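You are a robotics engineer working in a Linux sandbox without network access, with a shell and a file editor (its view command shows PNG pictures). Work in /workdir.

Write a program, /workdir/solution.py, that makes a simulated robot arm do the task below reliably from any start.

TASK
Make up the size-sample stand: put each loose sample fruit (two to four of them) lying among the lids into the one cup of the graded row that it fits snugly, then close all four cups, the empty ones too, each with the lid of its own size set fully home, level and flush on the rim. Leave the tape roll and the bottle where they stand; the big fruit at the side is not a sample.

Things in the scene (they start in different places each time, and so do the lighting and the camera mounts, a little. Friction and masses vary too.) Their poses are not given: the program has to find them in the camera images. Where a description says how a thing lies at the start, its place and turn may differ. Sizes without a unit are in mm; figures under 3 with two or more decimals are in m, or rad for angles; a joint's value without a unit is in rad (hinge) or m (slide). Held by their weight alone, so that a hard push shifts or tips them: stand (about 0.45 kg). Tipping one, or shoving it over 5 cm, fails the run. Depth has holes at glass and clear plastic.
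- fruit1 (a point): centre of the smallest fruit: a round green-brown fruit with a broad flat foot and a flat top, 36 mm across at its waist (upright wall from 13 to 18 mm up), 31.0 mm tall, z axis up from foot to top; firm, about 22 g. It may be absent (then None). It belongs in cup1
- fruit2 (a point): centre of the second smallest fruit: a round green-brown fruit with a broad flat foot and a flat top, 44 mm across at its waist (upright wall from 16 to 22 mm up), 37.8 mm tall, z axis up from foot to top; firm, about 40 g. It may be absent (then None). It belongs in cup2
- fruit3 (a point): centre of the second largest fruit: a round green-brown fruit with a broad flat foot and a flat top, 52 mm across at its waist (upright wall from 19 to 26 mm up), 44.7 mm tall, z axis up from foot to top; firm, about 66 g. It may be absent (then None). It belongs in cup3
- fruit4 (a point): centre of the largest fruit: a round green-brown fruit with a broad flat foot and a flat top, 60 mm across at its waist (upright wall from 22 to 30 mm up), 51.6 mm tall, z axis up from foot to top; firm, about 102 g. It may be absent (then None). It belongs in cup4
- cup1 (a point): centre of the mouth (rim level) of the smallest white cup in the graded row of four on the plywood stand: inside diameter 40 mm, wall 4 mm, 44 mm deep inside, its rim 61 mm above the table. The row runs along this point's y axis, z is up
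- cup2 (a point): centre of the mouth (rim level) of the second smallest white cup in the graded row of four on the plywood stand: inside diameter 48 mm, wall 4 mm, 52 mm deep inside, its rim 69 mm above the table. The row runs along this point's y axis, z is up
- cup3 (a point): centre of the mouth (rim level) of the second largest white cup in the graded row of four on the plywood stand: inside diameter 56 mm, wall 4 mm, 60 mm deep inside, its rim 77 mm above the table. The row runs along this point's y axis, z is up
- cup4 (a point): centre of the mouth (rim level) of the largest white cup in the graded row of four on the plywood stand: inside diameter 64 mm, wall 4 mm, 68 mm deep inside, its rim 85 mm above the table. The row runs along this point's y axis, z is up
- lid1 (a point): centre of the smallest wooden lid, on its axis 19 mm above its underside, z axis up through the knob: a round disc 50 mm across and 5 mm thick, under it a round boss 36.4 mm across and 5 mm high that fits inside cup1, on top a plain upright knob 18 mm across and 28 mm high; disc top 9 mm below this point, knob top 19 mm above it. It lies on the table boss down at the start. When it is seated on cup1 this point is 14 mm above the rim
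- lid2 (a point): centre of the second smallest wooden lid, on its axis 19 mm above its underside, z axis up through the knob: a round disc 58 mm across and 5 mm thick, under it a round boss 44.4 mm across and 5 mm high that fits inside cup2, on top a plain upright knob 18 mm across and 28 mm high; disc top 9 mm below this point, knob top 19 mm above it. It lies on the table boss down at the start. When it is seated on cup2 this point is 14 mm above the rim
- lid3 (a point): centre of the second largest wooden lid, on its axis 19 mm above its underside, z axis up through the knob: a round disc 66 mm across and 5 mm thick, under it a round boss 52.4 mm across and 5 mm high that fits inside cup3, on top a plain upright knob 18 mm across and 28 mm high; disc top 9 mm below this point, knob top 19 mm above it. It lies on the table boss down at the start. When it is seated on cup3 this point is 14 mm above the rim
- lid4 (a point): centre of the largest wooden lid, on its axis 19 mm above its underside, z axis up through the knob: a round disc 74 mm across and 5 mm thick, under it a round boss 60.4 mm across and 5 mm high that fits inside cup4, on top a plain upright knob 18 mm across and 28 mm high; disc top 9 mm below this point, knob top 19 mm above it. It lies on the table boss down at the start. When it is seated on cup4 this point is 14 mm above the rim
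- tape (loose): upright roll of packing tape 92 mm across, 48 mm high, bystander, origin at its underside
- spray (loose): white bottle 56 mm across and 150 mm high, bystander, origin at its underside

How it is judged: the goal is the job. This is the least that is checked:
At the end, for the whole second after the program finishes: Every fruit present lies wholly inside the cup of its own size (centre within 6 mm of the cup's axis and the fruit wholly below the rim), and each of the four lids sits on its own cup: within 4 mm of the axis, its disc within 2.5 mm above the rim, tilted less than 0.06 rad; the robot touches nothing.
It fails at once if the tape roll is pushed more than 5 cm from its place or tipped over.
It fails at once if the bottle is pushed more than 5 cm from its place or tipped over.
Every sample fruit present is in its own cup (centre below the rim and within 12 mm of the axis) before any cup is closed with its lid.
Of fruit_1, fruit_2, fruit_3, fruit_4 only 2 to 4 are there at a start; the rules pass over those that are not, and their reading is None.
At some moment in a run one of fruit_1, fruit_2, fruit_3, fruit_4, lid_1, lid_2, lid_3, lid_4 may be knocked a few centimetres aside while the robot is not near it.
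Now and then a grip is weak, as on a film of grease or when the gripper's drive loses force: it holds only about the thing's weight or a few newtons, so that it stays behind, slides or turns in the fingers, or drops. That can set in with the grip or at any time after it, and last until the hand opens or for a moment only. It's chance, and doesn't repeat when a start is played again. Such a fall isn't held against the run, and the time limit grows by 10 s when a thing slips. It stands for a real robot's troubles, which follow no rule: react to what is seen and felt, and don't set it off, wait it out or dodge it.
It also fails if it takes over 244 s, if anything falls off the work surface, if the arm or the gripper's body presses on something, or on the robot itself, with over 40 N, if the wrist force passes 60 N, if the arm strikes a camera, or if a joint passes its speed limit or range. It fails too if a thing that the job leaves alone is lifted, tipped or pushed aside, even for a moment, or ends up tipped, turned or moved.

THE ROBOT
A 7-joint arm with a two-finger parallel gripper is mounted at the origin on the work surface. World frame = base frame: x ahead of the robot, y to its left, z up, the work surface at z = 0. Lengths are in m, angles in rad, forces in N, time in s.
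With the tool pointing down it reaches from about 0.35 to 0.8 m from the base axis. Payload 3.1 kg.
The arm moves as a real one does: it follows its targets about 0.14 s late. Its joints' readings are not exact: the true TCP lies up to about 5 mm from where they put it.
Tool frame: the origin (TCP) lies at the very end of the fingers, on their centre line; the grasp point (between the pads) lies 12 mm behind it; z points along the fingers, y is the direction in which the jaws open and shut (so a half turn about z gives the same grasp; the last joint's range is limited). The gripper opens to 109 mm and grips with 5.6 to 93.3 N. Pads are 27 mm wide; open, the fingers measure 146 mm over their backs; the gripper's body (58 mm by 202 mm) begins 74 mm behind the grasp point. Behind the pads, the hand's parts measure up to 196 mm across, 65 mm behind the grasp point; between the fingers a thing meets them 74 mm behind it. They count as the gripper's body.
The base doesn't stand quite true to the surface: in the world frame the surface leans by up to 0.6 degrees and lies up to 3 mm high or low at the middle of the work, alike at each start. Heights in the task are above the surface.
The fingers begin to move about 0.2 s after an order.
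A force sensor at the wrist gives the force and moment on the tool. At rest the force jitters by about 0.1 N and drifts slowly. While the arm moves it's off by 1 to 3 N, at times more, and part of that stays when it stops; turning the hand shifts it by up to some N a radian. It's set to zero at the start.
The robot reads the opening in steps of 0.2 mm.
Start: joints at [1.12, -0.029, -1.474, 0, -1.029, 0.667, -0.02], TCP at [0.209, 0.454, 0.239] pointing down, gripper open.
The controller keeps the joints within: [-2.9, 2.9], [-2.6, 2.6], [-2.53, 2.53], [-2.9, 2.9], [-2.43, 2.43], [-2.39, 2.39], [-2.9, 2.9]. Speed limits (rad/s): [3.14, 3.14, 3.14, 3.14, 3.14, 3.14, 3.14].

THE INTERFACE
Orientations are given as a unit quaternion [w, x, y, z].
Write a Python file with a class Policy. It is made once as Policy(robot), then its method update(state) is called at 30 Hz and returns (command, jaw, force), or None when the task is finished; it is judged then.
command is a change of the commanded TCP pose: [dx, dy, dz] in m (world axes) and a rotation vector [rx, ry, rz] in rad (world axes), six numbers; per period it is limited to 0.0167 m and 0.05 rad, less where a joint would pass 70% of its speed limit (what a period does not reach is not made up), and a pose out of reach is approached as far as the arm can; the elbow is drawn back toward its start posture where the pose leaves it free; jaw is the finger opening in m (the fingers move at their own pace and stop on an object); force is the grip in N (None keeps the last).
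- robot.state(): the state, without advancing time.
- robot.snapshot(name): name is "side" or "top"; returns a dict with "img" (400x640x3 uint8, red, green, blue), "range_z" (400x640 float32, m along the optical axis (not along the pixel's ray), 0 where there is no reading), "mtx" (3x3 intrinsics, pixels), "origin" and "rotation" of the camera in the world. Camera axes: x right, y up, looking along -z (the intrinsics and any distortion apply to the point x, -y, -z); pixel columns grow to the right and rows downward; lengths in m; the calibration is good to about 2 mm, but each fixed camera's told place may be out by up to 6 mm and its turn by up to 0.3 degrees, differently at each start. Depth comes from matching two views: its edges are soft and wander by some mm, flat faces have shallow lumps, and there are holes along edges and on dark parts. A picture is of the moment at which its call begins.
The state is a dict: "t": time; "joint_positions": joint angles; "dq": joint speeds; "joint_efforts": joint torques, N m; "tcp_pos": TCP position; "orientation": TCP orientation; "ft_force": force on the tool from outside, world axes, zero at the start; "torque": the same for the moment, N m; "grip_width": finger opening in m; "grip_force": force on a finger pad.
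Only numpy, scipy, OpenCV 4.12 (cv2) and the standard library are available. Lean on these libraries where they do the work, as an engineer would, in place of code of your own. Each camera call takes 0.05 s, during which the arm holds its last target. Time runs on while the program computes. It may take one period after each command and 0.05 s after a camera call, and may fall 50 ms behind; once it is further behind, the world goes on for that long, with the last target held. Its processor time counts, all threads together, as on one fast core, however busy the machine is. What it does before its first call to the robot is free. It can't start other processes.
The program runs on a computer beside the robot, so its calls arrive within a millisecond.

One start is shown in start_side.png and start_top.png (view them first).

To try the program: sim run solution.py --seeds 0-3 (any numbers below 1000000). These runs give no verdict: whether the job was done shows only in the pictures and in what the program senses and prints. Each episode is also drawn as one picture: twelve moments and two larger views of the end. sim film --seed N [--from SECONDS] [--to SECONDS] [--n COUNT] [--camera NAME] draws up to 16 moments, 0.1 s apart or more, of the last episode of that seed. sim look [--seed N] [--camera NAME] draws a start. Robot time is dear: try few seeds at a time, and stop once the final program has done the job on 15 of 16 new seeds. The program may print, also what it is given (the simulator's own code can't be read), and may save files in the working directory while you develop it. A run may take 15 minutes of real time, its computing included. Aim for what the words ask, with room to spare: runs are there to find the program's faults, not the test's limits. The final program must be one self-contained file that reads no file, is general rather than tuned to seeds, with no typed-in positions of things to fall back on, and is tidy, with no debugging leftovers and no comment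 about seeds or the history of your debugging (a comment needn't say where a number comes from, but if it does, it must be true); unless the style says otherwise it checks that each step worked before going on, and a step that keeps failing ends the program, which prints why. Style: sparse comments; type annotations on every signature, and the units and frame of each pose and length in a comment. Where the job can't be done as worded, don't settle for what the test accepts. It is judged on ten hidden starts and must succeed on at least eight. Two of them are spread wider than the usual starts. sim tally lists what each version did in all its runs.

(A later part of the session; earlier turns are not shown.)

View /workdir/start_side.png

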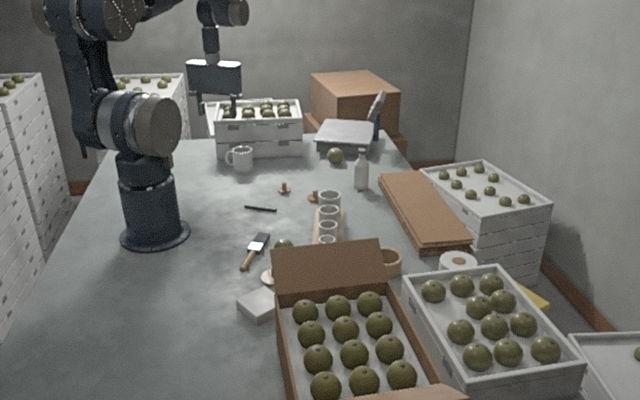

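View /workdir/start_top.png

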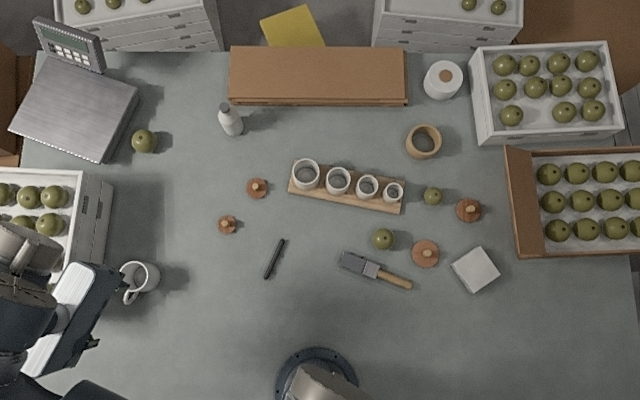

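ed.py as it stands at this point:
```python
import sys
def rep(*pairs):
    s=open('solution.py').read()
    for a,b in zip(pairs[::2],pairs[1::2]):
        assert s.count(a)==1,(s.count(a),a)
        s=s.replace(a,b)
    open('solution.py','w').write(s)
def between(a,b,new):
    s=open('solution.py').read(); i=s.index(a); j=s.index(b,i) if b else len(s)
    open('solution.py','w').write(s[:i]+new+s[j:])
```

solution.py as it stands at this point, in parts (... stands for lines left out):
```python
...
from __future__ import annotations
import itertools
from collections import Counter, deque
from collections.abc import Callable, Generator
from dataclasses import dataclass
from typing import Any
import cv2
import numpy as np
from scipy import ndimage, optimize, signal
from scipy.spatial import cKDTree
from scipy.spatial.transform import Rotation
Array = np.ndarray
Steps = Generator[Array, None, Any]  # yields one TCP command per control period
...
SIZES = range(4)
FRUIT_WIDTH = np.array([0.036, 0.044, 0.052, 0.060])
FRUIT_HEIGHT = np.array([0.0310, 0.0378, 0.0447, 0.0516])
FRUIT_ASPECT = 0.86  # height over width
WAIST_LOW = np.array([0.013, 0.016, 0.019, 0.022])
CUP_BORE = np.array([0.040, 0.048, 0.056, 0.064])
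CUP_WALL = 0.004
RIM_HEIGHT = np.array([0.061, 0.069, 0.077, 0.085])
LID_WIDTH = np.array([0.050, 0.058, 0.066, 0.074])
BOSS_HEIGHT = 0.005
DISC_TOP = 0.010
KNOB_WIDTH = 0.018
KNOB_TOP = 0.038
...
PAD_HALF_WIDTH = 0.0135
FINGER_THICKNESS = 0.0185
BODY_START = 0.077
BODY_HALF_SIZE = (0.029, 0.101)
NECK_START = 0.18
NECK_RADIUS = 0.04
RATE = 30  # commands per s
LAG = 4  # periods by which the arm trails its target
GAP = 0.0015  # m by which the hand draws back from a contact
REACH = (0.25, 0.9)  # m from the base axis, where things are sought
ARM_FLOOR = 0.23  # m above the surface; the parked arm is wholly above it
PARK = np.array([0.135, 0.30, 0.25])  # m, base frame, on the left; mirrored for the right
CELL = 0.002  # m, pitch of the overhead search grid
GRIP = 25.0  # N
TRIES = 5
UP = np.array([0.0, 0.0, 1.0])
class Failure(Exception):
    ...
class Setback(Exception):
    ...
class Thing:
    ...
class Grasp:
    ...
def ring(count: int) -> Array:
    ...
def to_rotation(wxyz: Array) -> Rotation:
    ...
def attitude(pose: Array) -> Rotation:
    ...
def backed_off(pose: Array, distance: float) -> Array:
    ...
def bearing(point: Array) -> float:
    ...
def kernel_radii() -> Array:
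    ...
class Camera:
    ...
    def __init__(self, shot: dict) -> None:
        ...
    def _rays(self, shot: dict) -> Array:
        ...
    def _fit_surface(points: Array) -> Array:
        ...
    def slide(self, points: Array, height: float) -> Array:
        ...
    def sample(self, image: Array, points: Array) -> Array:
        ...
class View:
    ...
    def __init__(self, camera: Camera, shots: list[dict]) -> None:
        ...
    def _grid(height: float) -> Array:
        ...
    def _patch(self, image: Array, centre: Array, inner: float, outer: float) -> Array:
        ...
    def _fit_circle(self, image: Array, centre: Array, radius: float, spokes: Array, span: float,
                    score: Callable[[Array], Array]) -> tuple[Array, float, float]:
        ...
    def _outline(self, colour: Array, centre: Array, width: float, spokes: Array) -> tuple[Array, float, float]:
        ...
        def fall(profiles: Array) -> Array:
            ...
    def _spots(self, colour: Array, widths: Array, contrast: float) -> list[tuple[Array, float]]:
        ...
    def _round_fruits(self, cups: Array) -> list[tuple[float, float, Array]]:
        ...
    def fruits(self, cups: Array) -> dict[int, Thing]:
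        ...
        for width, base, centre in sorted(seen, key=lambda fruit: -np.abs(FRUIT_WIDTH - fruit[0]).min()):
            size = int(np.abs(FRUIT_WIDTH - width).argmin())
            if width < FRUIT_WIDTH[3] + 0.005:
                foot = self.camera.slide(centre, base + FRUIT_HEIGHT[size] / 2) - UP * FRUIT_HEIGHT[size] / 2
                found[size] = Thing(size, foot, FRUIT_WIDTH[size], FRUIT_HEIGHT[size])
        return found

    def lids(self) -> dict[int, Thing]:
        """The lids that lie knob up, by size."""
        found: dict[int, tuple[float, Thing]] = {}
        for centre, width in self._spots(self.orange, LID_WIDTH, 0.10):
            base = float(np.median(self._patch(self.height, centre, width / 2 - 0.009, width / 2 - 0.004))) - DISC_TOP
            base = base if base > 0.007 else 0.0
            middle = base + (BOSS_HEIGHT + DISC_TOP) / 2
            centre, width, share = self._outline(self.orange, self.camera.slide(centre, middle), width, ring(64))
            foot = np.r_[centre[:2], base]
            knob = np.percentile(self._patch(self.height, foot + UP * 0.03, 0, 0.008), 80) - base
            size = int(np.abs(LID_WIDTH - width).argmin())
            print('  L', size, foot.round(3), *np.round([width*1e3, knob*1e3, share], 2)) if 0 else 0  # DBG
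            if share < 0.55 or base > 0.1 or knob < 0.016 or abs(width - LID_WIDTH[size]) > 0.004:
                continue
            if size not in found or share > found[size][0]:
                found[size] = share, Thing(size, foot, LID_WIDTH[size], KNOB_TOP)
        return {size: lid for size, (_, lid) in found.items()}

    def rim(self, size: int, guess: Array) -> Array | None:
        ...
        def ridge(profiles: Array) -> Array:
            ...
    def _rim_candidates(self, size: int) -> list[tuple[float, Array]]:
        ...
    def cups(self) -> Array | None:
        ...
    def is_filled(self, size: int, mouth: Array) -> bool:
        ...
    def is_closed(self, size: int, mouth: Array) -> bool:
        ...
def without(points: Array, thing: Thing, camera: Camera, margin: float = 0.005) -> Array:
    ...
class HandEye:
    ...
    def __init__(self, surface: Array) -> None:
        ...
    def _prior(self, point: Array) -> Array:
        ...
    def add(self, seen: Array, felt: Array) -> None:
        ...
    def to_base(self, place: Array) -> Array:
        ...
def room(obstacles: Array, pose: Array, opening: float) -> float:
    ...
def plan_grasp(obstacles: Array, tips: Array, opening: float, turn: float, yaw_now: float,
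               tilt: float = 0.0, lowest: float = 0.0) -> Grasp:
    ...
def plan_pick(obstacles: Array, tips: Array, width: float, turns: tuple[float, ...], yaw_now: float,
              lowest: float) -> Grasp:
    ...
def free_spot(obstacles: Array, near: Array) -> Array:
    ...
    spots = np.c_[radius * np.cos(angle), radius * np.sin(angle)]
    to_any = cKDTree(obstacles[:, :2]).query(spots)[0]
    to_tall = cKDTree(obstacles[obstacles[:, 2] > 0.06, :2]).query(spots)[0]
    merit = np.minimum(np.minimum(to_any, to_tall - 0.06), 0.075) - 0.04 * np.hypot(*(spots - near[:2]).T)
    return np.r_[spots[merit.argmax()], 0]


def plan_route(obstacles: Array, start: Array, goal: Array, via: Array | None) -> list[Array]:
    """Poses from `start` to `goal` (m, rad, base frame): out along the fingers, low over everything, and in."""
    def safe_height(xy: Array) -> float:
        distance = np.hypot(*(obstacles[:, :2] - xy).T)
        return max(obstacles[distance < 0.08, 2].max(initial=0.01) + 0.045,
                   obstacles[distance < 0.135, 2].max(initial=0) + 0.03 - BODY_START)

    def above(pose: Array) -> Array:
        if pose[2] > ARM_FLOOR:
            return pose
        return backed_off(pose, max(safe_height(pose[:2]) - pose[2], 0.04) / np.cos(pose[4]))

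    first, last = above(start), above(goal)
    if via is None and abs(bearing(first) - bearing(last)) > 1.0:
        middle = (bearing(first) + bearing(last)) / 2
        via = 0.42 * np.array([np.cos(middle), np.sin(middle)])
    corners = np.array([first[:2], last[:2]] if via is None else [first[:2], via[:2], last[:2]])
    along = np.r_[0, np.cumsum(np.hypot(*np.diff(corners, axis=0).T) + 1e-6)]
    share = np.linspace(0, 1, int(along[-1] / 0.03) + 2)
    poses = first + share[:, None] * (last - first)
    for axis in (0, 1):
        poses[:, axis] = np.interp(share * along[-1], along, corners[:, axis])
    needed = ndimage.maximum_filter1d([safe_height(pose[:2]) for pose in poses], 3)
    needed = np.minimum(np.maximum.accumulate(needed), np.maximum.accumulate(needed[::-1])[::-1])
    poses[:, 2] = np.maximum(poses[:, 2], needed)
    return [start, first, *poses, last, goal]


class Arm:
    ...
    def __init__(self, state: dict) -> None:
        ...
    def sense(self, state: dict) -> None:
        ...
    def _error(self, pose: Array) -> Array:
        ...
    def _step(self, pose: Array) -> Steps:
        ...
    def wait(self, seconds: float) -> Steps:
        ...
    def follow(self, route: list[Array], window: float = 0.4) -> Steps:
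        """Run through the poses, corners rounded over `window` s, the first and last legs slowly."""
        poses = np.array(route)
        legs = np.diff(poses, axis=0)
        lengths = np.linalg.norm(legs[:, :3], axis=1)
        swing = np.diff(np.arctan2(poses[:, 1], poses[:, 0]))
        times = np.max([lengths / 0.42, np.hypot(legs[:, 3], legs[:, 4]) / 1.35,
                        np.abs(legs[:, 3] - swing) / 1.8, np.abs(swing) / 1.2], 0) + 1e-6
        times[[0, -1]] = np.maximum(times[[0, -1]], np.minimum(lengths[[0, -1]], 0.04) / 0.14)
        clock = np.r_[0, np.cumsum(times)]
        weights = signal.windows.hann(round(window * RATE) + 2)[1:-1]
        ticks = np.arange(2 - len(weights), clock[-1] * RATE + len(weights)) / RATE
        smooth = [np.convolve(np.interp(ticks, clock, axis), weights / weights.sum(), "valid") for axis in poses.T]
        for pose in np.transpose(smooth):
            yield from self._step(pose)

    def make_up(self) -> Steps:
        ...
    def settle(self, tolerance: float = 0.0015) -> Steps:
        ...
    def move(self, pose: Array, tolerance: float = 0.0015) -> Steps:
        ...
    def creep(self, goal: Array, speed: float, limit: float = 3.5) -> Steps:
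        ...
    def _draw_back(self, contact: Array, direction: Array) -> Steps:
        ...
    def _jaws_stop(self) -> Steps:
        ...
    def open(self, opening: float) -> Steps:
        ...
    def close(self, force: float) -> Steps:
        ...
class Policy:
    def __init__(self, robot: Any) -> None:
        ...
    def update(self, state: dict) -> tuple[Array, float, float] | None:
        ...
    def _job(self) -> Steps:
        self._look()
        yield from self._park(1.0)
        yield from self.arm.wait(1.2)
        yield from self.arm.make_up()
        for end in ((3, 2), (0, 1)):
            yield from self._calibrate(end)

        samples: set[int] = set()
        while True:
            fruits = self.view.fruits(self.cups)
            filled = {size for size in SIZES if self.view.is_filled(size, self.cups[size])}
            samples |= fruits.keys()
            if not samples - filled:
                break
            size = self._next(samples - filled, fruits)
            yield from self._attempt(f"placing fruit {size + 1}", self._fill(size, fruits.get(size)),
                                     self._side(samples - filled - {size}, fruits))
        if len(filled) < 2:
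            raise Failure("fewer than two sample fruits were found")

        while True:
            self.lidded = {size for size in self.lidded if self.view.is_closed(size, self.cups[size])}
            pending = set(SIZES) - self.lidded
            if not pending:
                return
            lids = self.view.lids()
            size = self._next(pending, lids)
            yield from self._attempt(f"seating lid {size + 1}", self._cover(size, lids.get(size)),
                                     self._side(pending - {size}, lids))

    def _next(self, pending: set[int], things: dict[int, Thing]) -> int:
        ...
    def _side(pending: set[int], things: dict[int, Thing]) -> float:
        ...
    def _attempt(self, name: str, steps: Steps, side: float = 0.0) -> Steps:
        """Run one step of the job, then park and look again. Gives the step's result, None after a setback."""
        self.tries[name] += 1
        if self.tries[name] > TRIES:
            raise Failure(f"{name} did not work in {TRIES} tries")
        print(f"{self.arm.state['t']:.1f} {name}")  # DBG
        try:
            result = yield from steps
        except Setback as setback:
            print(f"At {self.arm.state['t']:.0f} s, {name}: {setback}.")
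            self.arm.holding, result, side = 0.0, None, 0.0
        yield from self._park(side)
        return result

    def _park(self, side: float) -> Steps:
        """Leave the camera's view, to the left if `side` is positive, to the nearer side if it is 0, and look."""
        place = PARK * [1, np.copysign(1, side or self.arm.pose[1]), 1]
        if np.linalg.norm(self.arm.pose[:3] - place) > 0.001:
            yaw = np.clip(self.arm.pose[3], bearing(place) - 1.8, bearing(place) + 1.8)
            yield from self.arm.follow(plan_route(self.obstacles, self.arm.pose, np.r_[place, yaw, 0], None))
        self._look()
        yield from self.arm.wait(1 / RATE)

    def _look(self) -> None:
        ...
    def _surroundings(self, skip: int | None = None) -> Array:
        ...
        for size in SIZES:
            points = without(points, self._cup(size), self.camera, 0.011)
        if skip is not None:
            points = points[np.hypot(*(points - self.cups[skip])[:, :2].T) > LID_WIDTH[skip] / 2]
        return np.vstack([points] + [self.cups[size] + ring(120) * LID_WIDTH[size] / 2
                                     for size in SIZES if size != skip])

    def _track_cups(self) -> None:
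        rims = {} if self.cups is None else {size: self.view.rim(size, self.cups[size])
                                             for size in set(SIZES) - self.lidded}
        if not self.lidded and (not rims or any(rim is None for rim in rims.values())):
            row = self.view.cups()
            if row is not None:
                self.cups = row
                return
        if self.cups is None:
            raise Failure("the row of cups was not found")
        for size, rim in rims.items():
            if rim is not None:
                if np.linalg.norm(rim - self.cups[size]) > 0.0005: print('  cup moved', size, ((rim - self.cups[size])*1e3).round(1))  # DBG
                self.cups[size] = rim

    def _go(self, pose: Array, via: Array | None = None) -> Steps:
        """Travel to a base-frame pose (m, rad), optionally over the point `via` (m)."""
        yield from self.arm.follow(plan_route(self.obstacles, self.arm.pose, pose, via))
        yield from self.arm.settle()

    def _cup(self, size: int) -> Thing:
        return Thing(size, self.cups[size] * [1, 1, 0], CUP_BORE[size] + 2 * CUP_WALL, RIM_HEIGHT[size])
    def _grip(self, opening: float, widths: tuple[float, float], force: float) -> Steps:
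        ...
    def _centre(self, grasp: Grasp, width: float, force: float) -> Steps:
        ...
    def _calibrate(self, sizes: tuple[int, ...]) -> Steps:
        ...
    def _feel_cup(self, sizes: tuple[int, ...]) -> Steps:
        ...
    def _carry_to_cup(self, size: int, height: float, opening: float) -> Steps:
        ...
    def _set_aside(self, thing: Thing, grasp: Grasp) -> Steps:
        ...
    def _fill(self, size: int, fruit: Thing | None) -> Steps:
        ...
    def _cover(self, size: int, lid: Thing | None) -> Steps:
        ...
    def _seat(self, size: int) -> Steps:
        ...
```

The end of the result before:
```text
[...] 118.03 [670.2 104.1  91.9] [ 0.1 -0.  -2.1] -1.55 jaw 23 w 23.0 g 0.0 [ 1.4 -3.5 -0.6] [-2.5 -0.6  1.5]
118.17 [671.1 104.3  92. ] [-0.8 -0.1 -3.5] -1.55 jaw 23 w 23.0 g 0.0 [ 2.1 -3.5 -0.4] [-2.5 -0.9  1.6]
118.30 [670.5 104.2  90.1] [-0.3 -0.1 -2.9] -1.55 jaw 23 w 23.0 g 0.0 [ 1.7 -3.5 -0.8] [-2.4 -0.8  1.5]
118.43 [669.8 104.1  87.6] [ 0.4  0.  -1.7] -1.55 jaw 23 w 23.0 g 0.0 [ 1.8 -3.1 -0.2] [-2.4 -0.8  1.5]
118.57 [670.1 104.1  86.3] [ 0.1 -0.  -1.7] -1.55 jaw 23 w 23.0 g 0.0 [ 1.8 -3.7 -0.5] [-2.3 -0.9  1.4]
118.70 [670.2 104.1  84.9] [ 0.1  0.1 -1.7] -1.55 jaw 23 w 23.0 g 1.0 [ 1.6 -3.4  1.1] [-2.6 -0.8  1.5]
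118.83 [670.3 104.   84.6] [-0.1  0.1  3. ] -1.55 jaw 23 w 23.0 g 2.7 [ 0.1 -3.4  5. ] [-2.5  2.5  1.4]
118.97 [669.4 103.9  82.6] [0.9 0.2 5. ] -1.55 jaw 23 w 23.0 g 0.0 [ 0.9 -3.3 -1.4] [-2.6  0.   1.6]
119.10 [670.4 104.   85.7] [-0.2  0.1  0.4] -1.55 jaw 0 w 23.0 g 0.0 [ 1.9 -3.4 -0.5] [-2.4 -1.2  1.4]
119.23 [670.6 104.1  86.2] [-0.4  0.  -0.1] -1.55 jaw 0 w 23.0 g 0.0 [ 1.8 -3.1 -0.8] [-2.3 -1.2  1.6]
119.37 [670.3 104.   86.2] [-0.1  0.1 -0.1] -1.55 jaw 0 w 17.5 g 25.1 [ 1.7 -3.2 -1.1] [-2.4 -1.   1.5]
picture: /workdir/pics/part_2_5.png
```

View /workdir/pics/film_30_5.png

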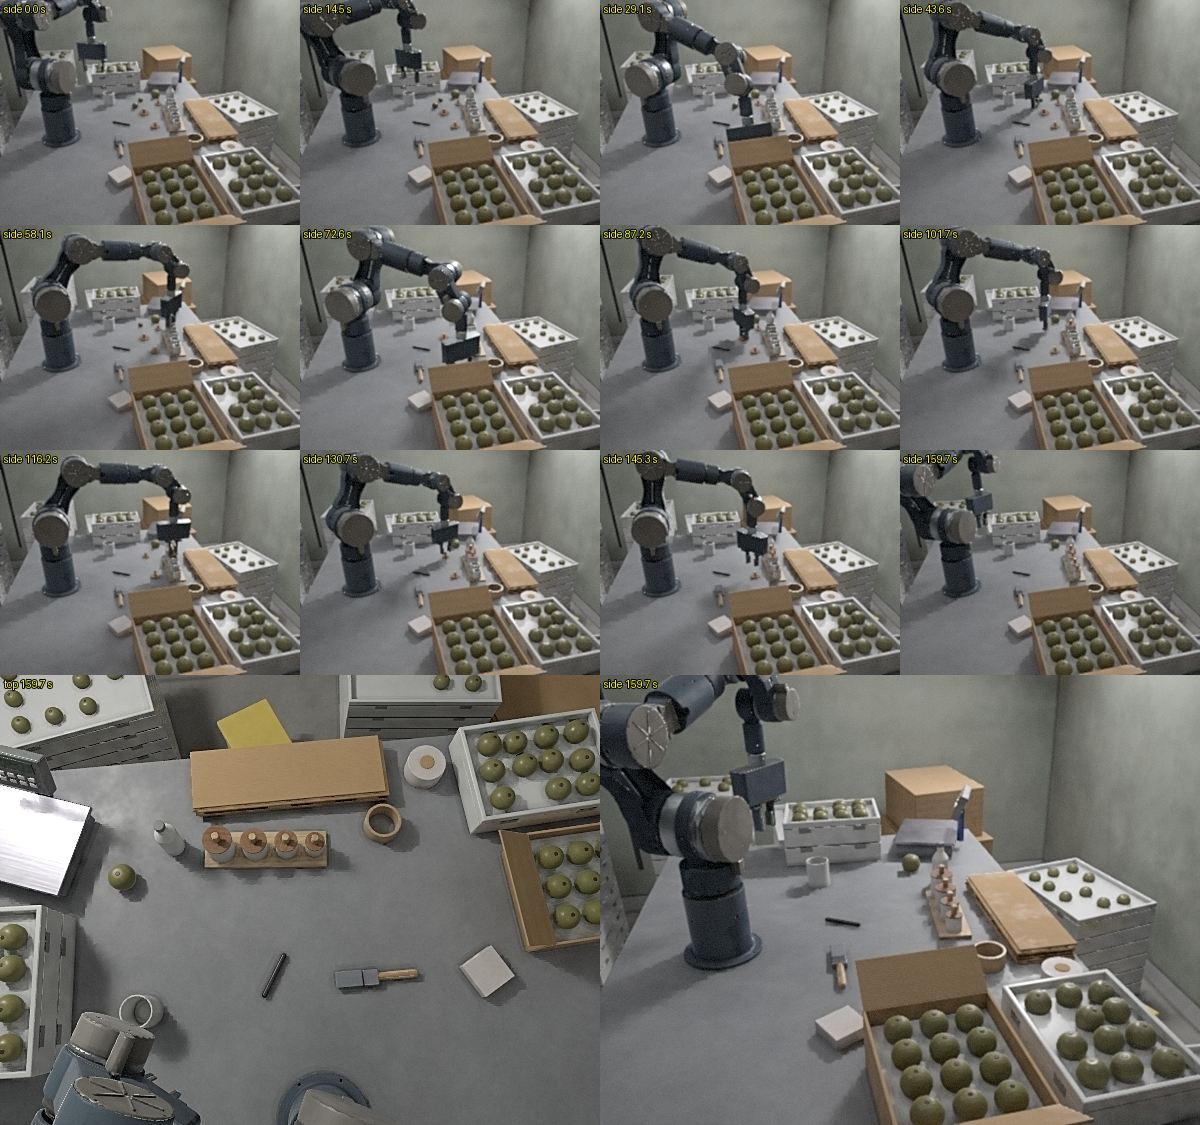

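```bash
cd /workdir; cat > e4.py <<'E'
from ed import *
rep("""        times = np.max([lengths / 0.42, np.hypot(legs[:, 3], legs[:, 4]) / 1.35,
                        np.abs(legs[:, 3] - swing) / 1.8, np.abs(swing) / 1.2], 0) + 1e-6
""","""        speed = 0.27 if self.holding else 0.42  # m/s
        times = np.max([lengths / speed, np.hypot(legs[:, 3], legs[:, 4]) / 1.35,
                        np.abs(legs[:, 3] - swing) / 1.8, np.abs(swing) / 1.2], 0) + 1e-6
        times *= 1 + 1.5 * np.abs(poses[:, 4]).max()  # a tilted hand needs faster joints for the same path
""",
"""    def safe_height(xy""","""    tilt = max(abs(start[4]), abs(goal[4]))
    body = BODY_START * np.cos(tilt) - BODY_HALF_SIZE[0] * np.sin(tilt)  # m above the fingertips

    def safe_height(xy""",
"+ 0.03 - BODY_START)","+ 0.03 - body)",
"TRIES = 5","TRIES = 6",
"""            self.arm.holding, result, side = 0.0, None, 0.0
""","""            self.arm.holding, result = 0.0, None
            side = -parked[1] if np.array_equal(self.arm.pose, parked) else 0.0
""",
"""        try:
            result =""","""        parked = self.arm.pose
        try:
            result =""",
'''    def lids(self) -> dict[int, Thing]:
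        """The lids that lie knob up, by size."""''','''    def lids(self, closed: Array) -> dict[int, Thing]:
        """The lids that lie knob up, by size, but for those on the `closed` mouths."""''',
"""            size = int(np.abs(LID_WIDTH - width).argmin())
""","""            if np.any(np.hypot(*(closed - foot)[:, :2].T) < 0.02):
                continue
            if base > 0.03:
                width += 0.003  # the colour fades against a white cup
            size = int(np.abs(LID_WIDTH - width).argmin())
""",
"self.view.lids()","self.view.lids(self.cups[sorted(self.lidded)])",
)
E
python3 e4.py; cat > drop.txt <<'E'
_Q=Policy
class Policy(_Q):
    n=0; until=-1; done=set()
    def _carry_to_cup(s,size,h,o):
        k=(size,round(o,3)); s.n+=1
        if k not in s.done or (o<.04 and size%2==0 and (k,2) not in s.done):
            second=k in s.done
            s.done.add((k,2) if second else k); s.trig=(s.hand_eye.to_base(s.cups[size]),[0.004,.035][size//2] if second else np.random.default_rng(s.n+s.key).uniform(.05,.2))
        return (yield from super()._carry_to_cup(size,h,o))
    trig=None
    def update(s,st):
        o=super().update(st)
        if s.trig and np.hypot(*(st['tcp_pos']-s.trig[0])[:2])<s.trig[1] and st['tcp_pos'][2]>.04:
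            print('FORCED DROP',round(st['t'],1),st['tcp_pos'].round(3),round(s.trig[1],3)); s.trig=None; s.until=st['t']+.25; s.w=st['grip_width']+.003
        if o and st['t']<s.until: return o[0],s.w,o[2]
        return o
E
(cat solution.py rec.txt drop.txt; echo STOP=999) > dbg.py; sim run dbg.py --seeds 21 | grep -v "grip \|cup moved"
```

```text
seed 21: ran (220.4 s, 5.43 s of it while the program computed)
  peaks (forces smoothed over 0.04 s; joint_speed as a share of its limit): {'wrist_N': 12.2, 'joint_speed': 0.58}
  printed:
    KEY 269715
      make up [-3.6 -6.  -9.5  0.5 -0.2  0.1]
    3.0 feeling for cup 4
      cup 3 15
      offset [-5.64 -6.95 -5.45]
    15.5 feeling for cup 1
      cup 0 9
      offset [-6.54 -6.23 -4.2 ]
    26.0 placing fruit 1
       [ 0.552 -0.457  0.012 -1.344 -0.45 ] 20
    42.0 placing fruit 4
       [ 0.465  0.154  0.018 -0.531  0.   ] 36
    FORCED DROP 46.6 [0.462 0.144 0.052] 0.161
    At 47 s, placing fruit 4: it slipped out of the fingers.
    49.4 placing fruit 4
       [ 0.467 -0.051  0.018 -0.306  0.   ] 29
      drop None 0.059118
      filled 3 0.24 1159.9 placing fruit 1
       [ 0.45  -0.307  0.009 -0.6    0.   ] 44
    FORCED DROP 64.1 [ 0.434 -0.258  0.08 ] 0.13
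    At 65 s, placing fruit 1: it slipped out of the fingers.
      filled 3 0.24 1066.5 placing fruit 1
       [ 0.46  -0.11   0.009  0.223  0.   ] 21
      drop None 0.034902999999999997
      filled 0 0.23 13  filled 3 0.24 1075.5 seating lid 4
       [ 0.406 -0.167  0.01   0.721  0.   ] -1.57 28
      disc 1.2
    FORCED DROP 83.6 [ 0.428 -0.063  0.094] 0.195
    At 84 s, seating lid 4: it slipped out of the fingers.
    86.2 seating lid 3
       [ 0.388  0.31   0.01  -1.616  0.   ] 1.57 28
      disc 1.2
    FORCED DROP 95.1 [ 0.494 -0.026  0.134] 0.086
    At 96 s, seating lid 3: it slipped out of the fingers.
    98.0 seating lid 1
       [ 0.471 -0.421  0.014 -1.383 -0.25 ] 0.0 26
      disc -1.6
    113.3 seating lid 4
       [ 0.449  0.029  0.01  -0.656  0.   ] 1.05 30
      disc 1.2
      lid contact 2.0 [-0.2 -1.2  0.7]
      lid press 0.2
      closed 3 [ 0.4 -0.5  0. ] 72.0128.0 seating lid 1
       [ 0.462 -0.315  0.01   0.317  0.   ] -1.57 26
      disc -0.6
    FORCED DROP 137.2 [ 0.451 -0.177  0.145] 0.1
    At 138 s, seating lid 1: it slipped out of the fingers.
      closed 3 [ 0.4 -0.2  0. ] 71.8139.7 seating lid 3
       [ 0.581 -0.033  0.081 -2.479  0.   ] 1.57 15
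      disc 0.7
    FORCED DROP 147.1 [ 0.575 -0.04   0.083] 0.035
    At 148 s, seating lid 3: it slipped out of the fingers.
      closed 3 [ 1.8 -0.3  0. ] 72.1149.8 seating lid 3
       [ 0.582 -0.033  0.083 -2.478  0.   ] 1.57 14
      disc -0.4
      lid contact 6.9 [-1.6 -1.7  3.3]
      lid press 5.1
      lid contact 6.1 [-0.5 -1.3 -1.2]
      lid press 0.4
      closed 2 [3.6 0.5 0. ] 64.4  closed 3 [ 2.3 -0.2  0. ] 72.0167.5 seating lid 2
       [ 0.554  0.316  0.01  -1.053  0.   ] 1.57 32
      disc -0.1
    FORCED DROP 176.4 [0.474 0.036 0.137] 0.181
    At 177 s, seating lid 2: it slipped out of the fingers.
      closed 2 [4.1 0.1 0. ] 63.8  closed 3 [ 2.6 -0.1  0. ] 72.1178.9 seating lid 1
       [ 0.669 -0.193  0.01   0.701  0.   ] -1.57 21
      disc -1.5
    FORCED DROP 188.5 [ 0.544 -0.189  0.129] 0.004
    At 189 s, seating lid 1: it slipped out of the fingers.
      closed 2 [3.8 0.1 0. ] 64.8  closed 3 [2.6 0.2 0. ] 71.8191.0 seating lid 1
       [ 0.555 -0.184  0.063 -2.479  0.   ] 1.57 10
      disc 1.7
      lid contact 1.2 [-1.3 -1.8  2. ]
      lid press 0.2
      closed 0 [ 1.8 -0.3  0. ] 48.5  closed 2 [ 4.1 -0.1  0. ] 64.6  closed 3 [ 2.5 -0.1  0. ] 71.5204.6 seating lid 2
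    At 205 s, seating lid 2: it is not in view, or not lying knob up.
      closed 0 [1.2 0.1 0. ] 48.6  closed 2 [4. 0. 0.] 64.0  closed 3 [ 2.4 -0.1  0. ] 71.8207.4 seating lid 2
    At 207 s, seating lid 2: it is not in view, or not lying knob up.
      closed 0 [ 1.  -0.3  0. ] 48.5  closed 2 [4.  0.5 0. ] 64.2  closed 3 [ 2.5 -0.2  0. ] 71.6210.3 seating lid 2
    At 210 s, seating lid 2: it is not in view, or not lying knob up.
      closed 0 [ 1.5 -0.   0. ] 47.7  closed 2 [4.2 0.4 0. ] 64.4  closed 3 [ 2.4 -0.3  0. ] 71.6213.1 seating lid 2
    At 213 s, seating lid 2: it is not in view, or not lying knob up.
      closed 0 [1.1 0.4 0. ] 48.2  closed 2 [ 4.1 -0.4  0. ] 64.9  closed 3 [ 2.2 -0.1  0. ] 71.9215.9 seating lid 2
    At 216 s, seating lid 2: it is not in view, or not lying knob up.
      closed 0 [1.  0.1 0. ] 47.8  closed 2 [ 4.2 -0.2  0. ] 64.0  closed 3 [ 2.3 -0.3  0. ] 71.8Stopped after 219 s: seating lid 2 did not work in 6 tries.
seed 21 drawn, picture: /workdir/pics/film_32_21.png
1 run
```

View /workdir/pics/film_32_21.png

```bash
cd /workdir; ls data/l269715*; cat > v6.py <<'E'
import pickle,cv2,numpy as np,glob
f=sorted(glob.glob('data/l269715*'))
ims=[np.mean([s['img'] for s in pickle.load(open(x,'rb'))[0]],0)[110:280,220:480,::-1].astype('u1') for x in (f[3],f[4],f[7],f[-1])]
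cv2.imwrite('pics/a.png',cv2.resize(np.vstack([np.hstack(ims[:2]),np.hstack(ims[2:])]),None,fx=3.5,fy=3.5,interpolation=cv2.INTER_CUBIC))
E
python3 v6.py
```

View /workdir/pics/a.png

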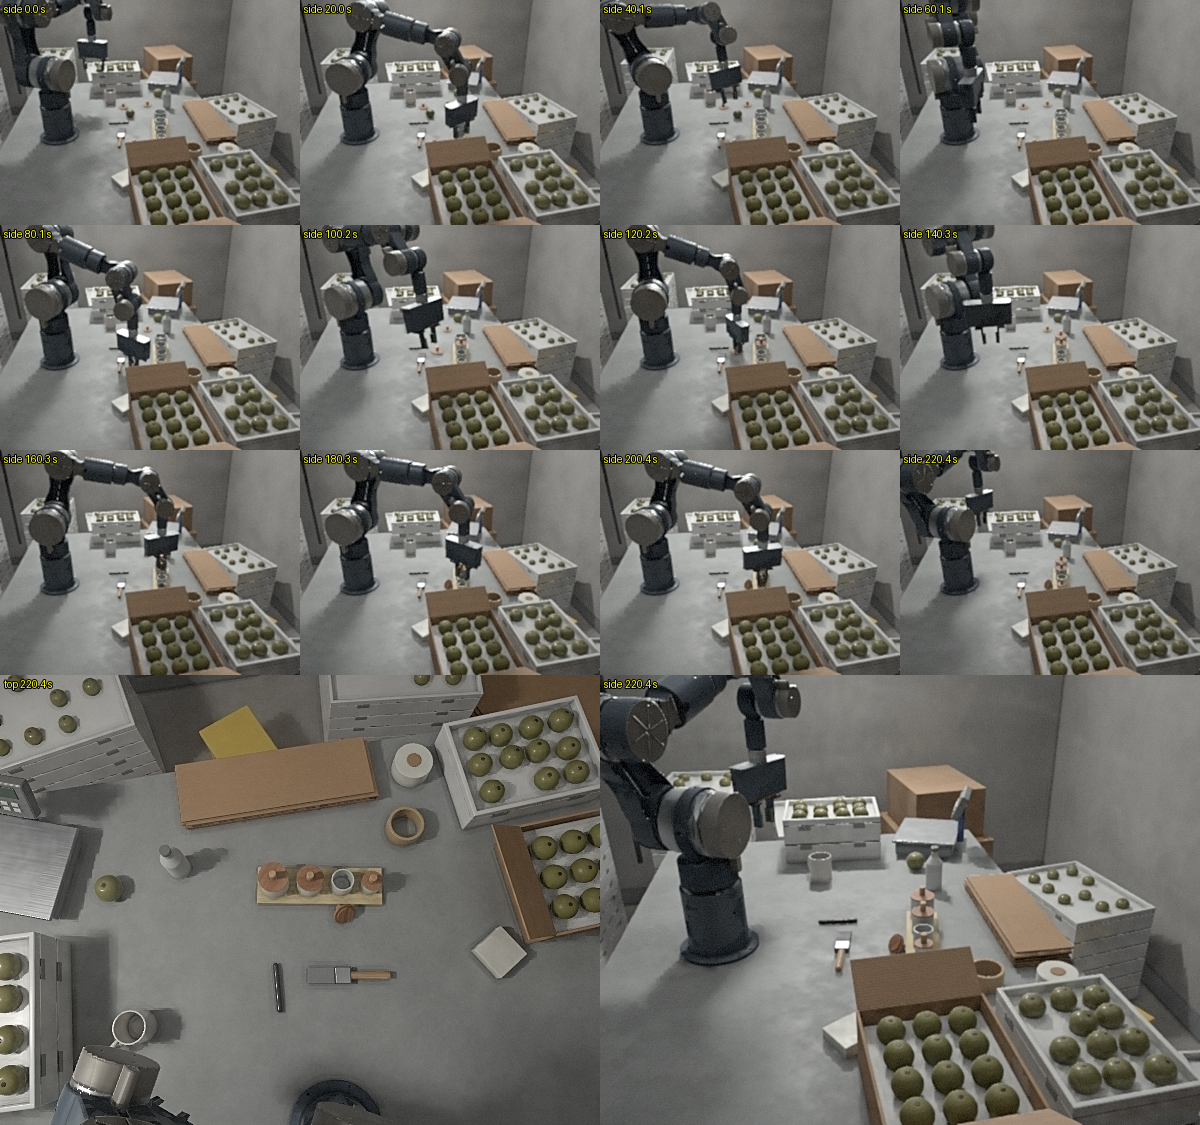

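```text
data/l269715_049.pkl
data/l269715_066.pkl
data/l269715_085.pkl
data/l269715_097.pkl
data/l269715_139.pkl
data/l269715_149.pkl
data/l269715_178.pkl
data/l269715_190.pkl
data/l269715_207.pkl
data/l269715_210.pkl
data/l269715_212.pkl
data/l269715_215.pkl
data/l269715_218.pkl
```

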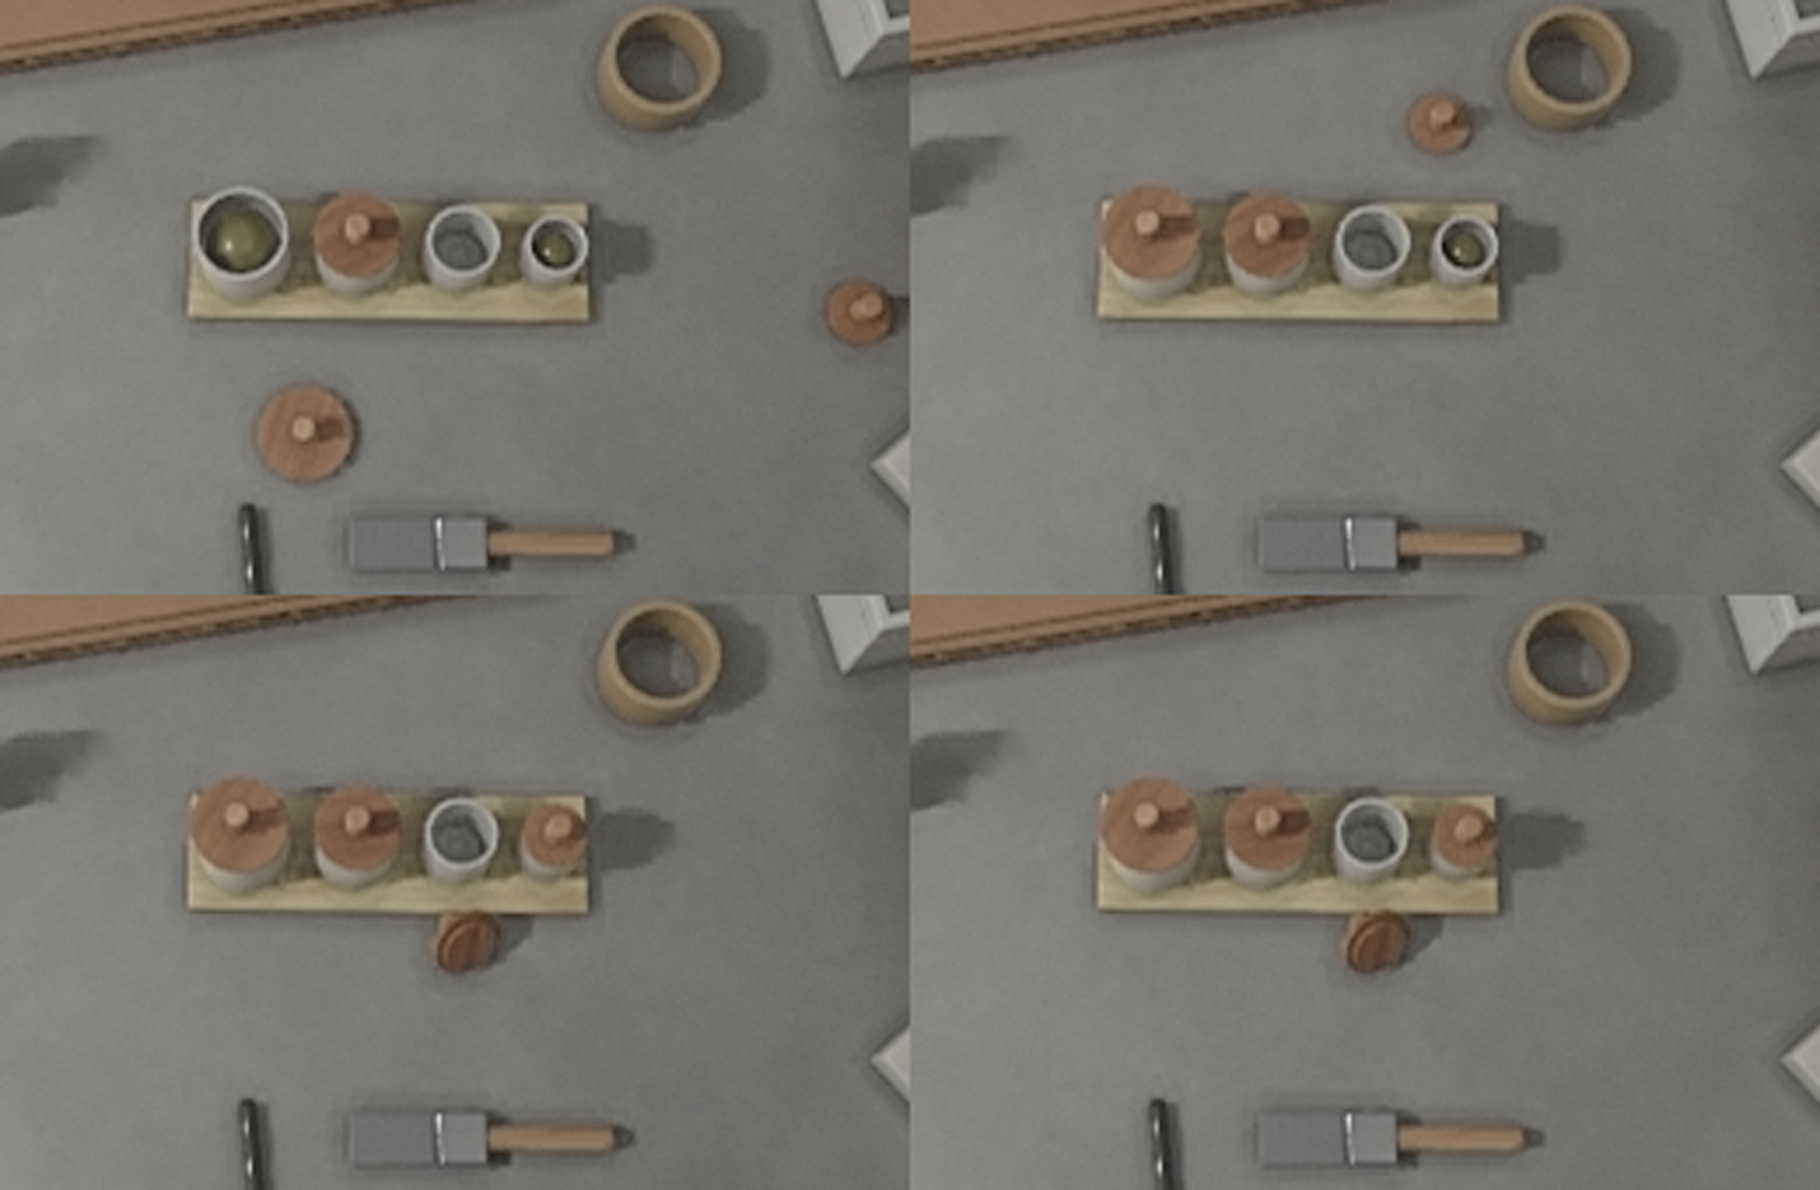

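```bash
cd /workdir; cat > e5.py <<'E'
from ed import *
between('    def _track_cups','    def _go(','''    def _track_cups(self) -> None:
        """Follow the stand, which may have been nudged; a covered cup moves with the nearest open one."""
        shifts = {}
        if self.cups is not None:
            for size in set(SIZES) - self.lidded:
                rim = self.view.rim(size, self.cups[size])
                if rim is not None:
                    shifts[size] = rim - self.cups[size]
        row = self.view.cups() if len(shifts) < len(SIZES) and not self.lidded else None
        if row is not None:
            self.cups = row
        elif self.cups is None:
            raise Failure("the row of cups was not found")
        elif shifts:
            self.cups = self.cups + [shifts[min(shifts, key=lambda other: abs(other - size))] for size in SIZES]

''')
rep("""    poses[:, 2] = np.maximum(poses[:, 2], needed)
""","""    poses[:, 2] = needed if hug else np.maximum(poses[:, 2], needed)
""",
'''via: Array | None) -> list[Array]:
    """Poses from `start` to `goal` (m, rad, base frame): out along the fingers, low over everything, and in."""''',
'''via: Array | None = None,
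               hug: bool = False) -> list[Array]:
    """Poses from `start` to `goal` (m, rad, base frame): out along the fingers, over everything, and in.

    With `hug` the route stays as low as it can, so that a dropped load does not fall far.
    """''',
"np.r_[place, yaw, 0], None))","np.r_[place, yaw, 0]))",
"self.arm.pose, pose, via))","self.arm.pose, pose, via, self.arm.holding > 0))",
)
E
python3 e5.py; (cat solution.py rec.txt; echo STOP=999) > dbg.py; sim run dbg.py --seeds 1,15,14 | grep -v "grip \|cup moved" | sed 's/  \(closed\|filled\) [0-3] [^s]*\( [0-9.]* [sp]\)/\2/'
```

```text
seed 1: ran (172.22 s, 3.57 s of it while the program computed)
  peaks (forces smoothed over 0.04 s; joint_speed as a share of its limit): {'wrist_N': 10.77, 'joint_speed': 0.57}
  printed:
    KEY 237810
      make up [-3.6 -6.  -9.5  0.5 -0.2  0.1]
    3.3 feeling for cup 4
      cup 2 12
      offset [  3.04 -10.52   0.09]
    15.4 feeling for cup 1
      cup 0 9
      offset [  2.43 -10.92   0.7 ]
     6826.3 placing fruit 2
       [ 0.483 -0.279  0.012 -2.225  0.   ] 15
      drop None 0.042919
     6736.9 placing fruit 1
       [ 0.478 -0.476  0.015 -1.501 -0.65 ] 26
     6856.2 placing fruit 4
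       [ 0.505  0.014  0.018 -0.628  0.   ] 81
      drop None 0.058950999999999996
     1567.7 placing fruit 1
       [ 0.44  -0.298  0.009 -0.596  0.   ] 45
    At 72 s, placing fruit 1: it slipped out of the fingers.
     1573.3 placing fruit 1
       [ 0.439 -0.299  0.009  0.123  0.   ] 9
      drop None 0.034902999999999997
     1483.4 seating lid 3
       [ 0.505 -0.385  0.01  -1.567  0.   ] 0.0 16
      disc 0.9
    96.4 seating lid 1
       [ 0.331  0.337  0.014 -0.911  0.25 ] 0.0 8
      disc -1.0
    107.0 seating lid 1
       [ 0.37   0.237  0.01  -1.002  0.   ] 1.57 32
      disc -0.6
      lid contact 1.0 [0.4 0.4 0.3]
      lid press 0.2
     48.6122.7 seating lid 2
       [0.5   0.317 0.01  1.612 0.   ] -1.57 26
      disc -0.5
      lid contact 0.2 [-5.6  2.1  0.2]
      lid press 0.2
      closed 0 [ 0.1 -0.5  0. ] 48.6 55.3138.3 seating lid 4
       [ 0.557  0.397  0.01  -0.886  0.   ] 1.57 59
      disc -0.3
      lid contact 1.8 [-2.8 -0.9 -0.1]
      lid press -0.0
      closed 0 [ 0.3 -0.6  0. ] 48.3  closed 1 [-0.3  0.8  0. ] 55.5 76.2154.2 seating lid 3
       [ 0.517 -0.311  0.01   0.376  0.   ] -1.57 28
      disc 0.8
      lid contact 1.9 [-5.7  2.9 -0.4]
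      lid press 0.1
      closed 0 [ 0.2 -0.5  0. ] 47.9  closed 1 [-0.4  0.9  0. ] 55.5  closed 2 [0.3 0.4 0. ] 65.4 171 s.
seed 15: ran (166.27 s, 2.91 s of it while the program computed)
  peaks (forces smoothed over 0.04 s; joint_speed as a share of its limit): {'wrist_N': 10.82, 'joint_speed': 0.57}
  printed:
    KEY 245193
      make up [-3.6 -6.  -9.5  0.5 -0.2  0.1]
    3.2 feeling for cup 4
      cup 3 13
      offset [  3.4   -3.81 -10.48]
    15.8 feeling for cup 1
      cup 0 7
      offset [ 1.31 -5.   -9.63]
    26.6 placing fruit 1
       [ 0.379 -0.294  0.009 -0.659  0.   ] 37
      drop None 0.034735999999999996
     1836.8 placing fruit 2
       [0.384 0.188 0.012 1.634 0.   ] 13
      drop None 0.043086
     1347.2 placing fruit 3
       [0.442 0.393 0.015 0.792 0.   ] 33
      drop None 0.050768
     1457.8 placing fruit 4
       [ 0.55  -0.092  0.018 -0.165  0.   ] 31
      drop None 0.059118
     1869.0 seating lid 3
       [ 0.536  0.413  0.01  -1.111  0.   ] 1.57 29
      disc -0.1
      lid contact 1.9 [ 0.  -0.4 -0.1]
      lid press 0.3
     64.285.1 seating lid 2
       [ 0.503 -0.448  0.016 -1.771 -0.45 ] 0.0 11
      disc -2.8
     63.9103.2 seating lid 2
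       [ 0.484 -0.31   0.01  -2.075  0.   ] 1.57 38
      disc -1.0
      lid contact 1.7 [-0.7 -2.9  0.4]
      lid press 0.2
      closed 1 [1.  1.9 0. ] 56.3 64.2119.3 seating lid 4
       [ 0.562 -0.401  0.014 -1.273 -0.25 ] 0.0 30
      disc -1.3
      closed 1 [1.  1.5 0. ] 56.1 65.0133.4 seating lid 1
       [ 0.473  0.024  0.01  -0.865  0.   ] 1.57 76
      disc -1.1
      lid contact 0.8 [-0.3 -0.2  1.2]
      lid press 0.1
      closed 0 [ 1.6 -5.6  0. ] 55.8  closed 1 [0.4 1.2 0. ] 55.8 64.4148.4 seating lid 4
       [ 0.526 -0.296  0.01   0.797  0.   ] -1.57 59
      disc -0.3
      lid contact 2.2 [ 0.4 -2.5  0.2]
      lid press 0.3
      closed 0 [0.3 0.2 0. ] 47.8  closed 1 [0.6 2.  0. ] 56.0  closed 2 [-0.1  0.8  0. ] 64.1 165 s.
seed 14: ran (156.56 s, 2.73 s of it while the program computed)
  peaks (forces smoothed over 0.04 s; joint_speed as a share of its limit): {'wrist_N': 12.04, 'joint_speed': 0.57}
  printed:
    KEY 268980
      make up [-3.6 -6.  -9.5  0.4 -0.2  0.1]
    3.3 feeling for cup 4
      cup 3 15
      offset [ 3.6  -6.07 -6.38]
    15.3 feeling for cup 1
      cup 0 8
      offset [ 1.6  -7.46 -6.92]
    26.0 placing fruit 3
       [ 0.432 -0.169  0.015 -2.075  0.   ] 46
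      drop None 0.050935
     1336.4 placing fruit 2
       [ 0.516 -0.366  0.012 -1.402  0.   ] 33
      drop None 0.042919
     1148.3 placing fruit 4
       [ 0.445  0.245  0.018 -0.151  0.   ] 59
      drop None 0.058950999999999996
     1758.0 placing fruit 1
       [ 0.452  0.077  0.009 -0.094  0.   ] 32
      drop None 0.034735999999999996
     1867.5 seating lid 2
       [ 0.363 -0.224  0.01  -0.945  0.   ] 1.57 25
      disc 0.7
      lid contact 1.7 [-0.7 -0.5  1.9]
      lid press 0.3
     54.782.5 seating lid 4
       [0.32  0.338 0.01  3.038 0.   ] -1.57 11
      disc 0.5
      lid contact 1.8 [-0.8 -0.4  1.2]
      lid press 0.1
      closed 1 [ 0.7 -0.   0. ] 55.1 72.498.3 seating lid 3
       [ 0.404 -0.416  0.014 -1.257 -0.25 ] 0.0 27
      disc -0.0
      closed 1 [ 0.8 -0.1  0. ] 54.7 72.8113.9 seating lid 1
       [ 0.568  0.345  0.01  -1.091  0.   ] 1.57 16
      disc -1.3
      lid contact 0.8 [-0.5 -0.3  1. ]
      lid press 0.1
      closed 0 [ 0.2 -1.5  0. ] 49.1  closed 1 [ 0.8 -0.1  0. ] 54.7 72.7130.1 seating lid 3
       [ 0.383 -0.319  0.01   0.68   0.   ] -1.57 29
      disc 0.7
    At 138 s, seating lid 3: it slipped out of the fingers.
      closed 0 [-0.  -1.1  0. ] 48.9  closed 1 [ 0.6 -0.1  0. ] 55.1 72.2139.2 seating lid 3
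       [ 0.381 -0.322  0.01  -2.273  0.   ] 1.57 34
      disc 0.7
      lid contact 2.0 [-0.7  0.1  0.5]
      lid press 0.2
      closed 0 [ 0.2 -1.5  0. ] 48.9  closed 1 [ 0.4 -0.   0. ] 54.8  closed 2 [0.1 0.3 0. ] 64.0 155 s.
seed 1 drawn, picture: /workdir/pics/film_35_1.png
seed 14 drawn, picture: /workdir/pics/film_35_14.png
seed 15 drawn, picture: /workdir/pics/film_35_15.png
3 run
```

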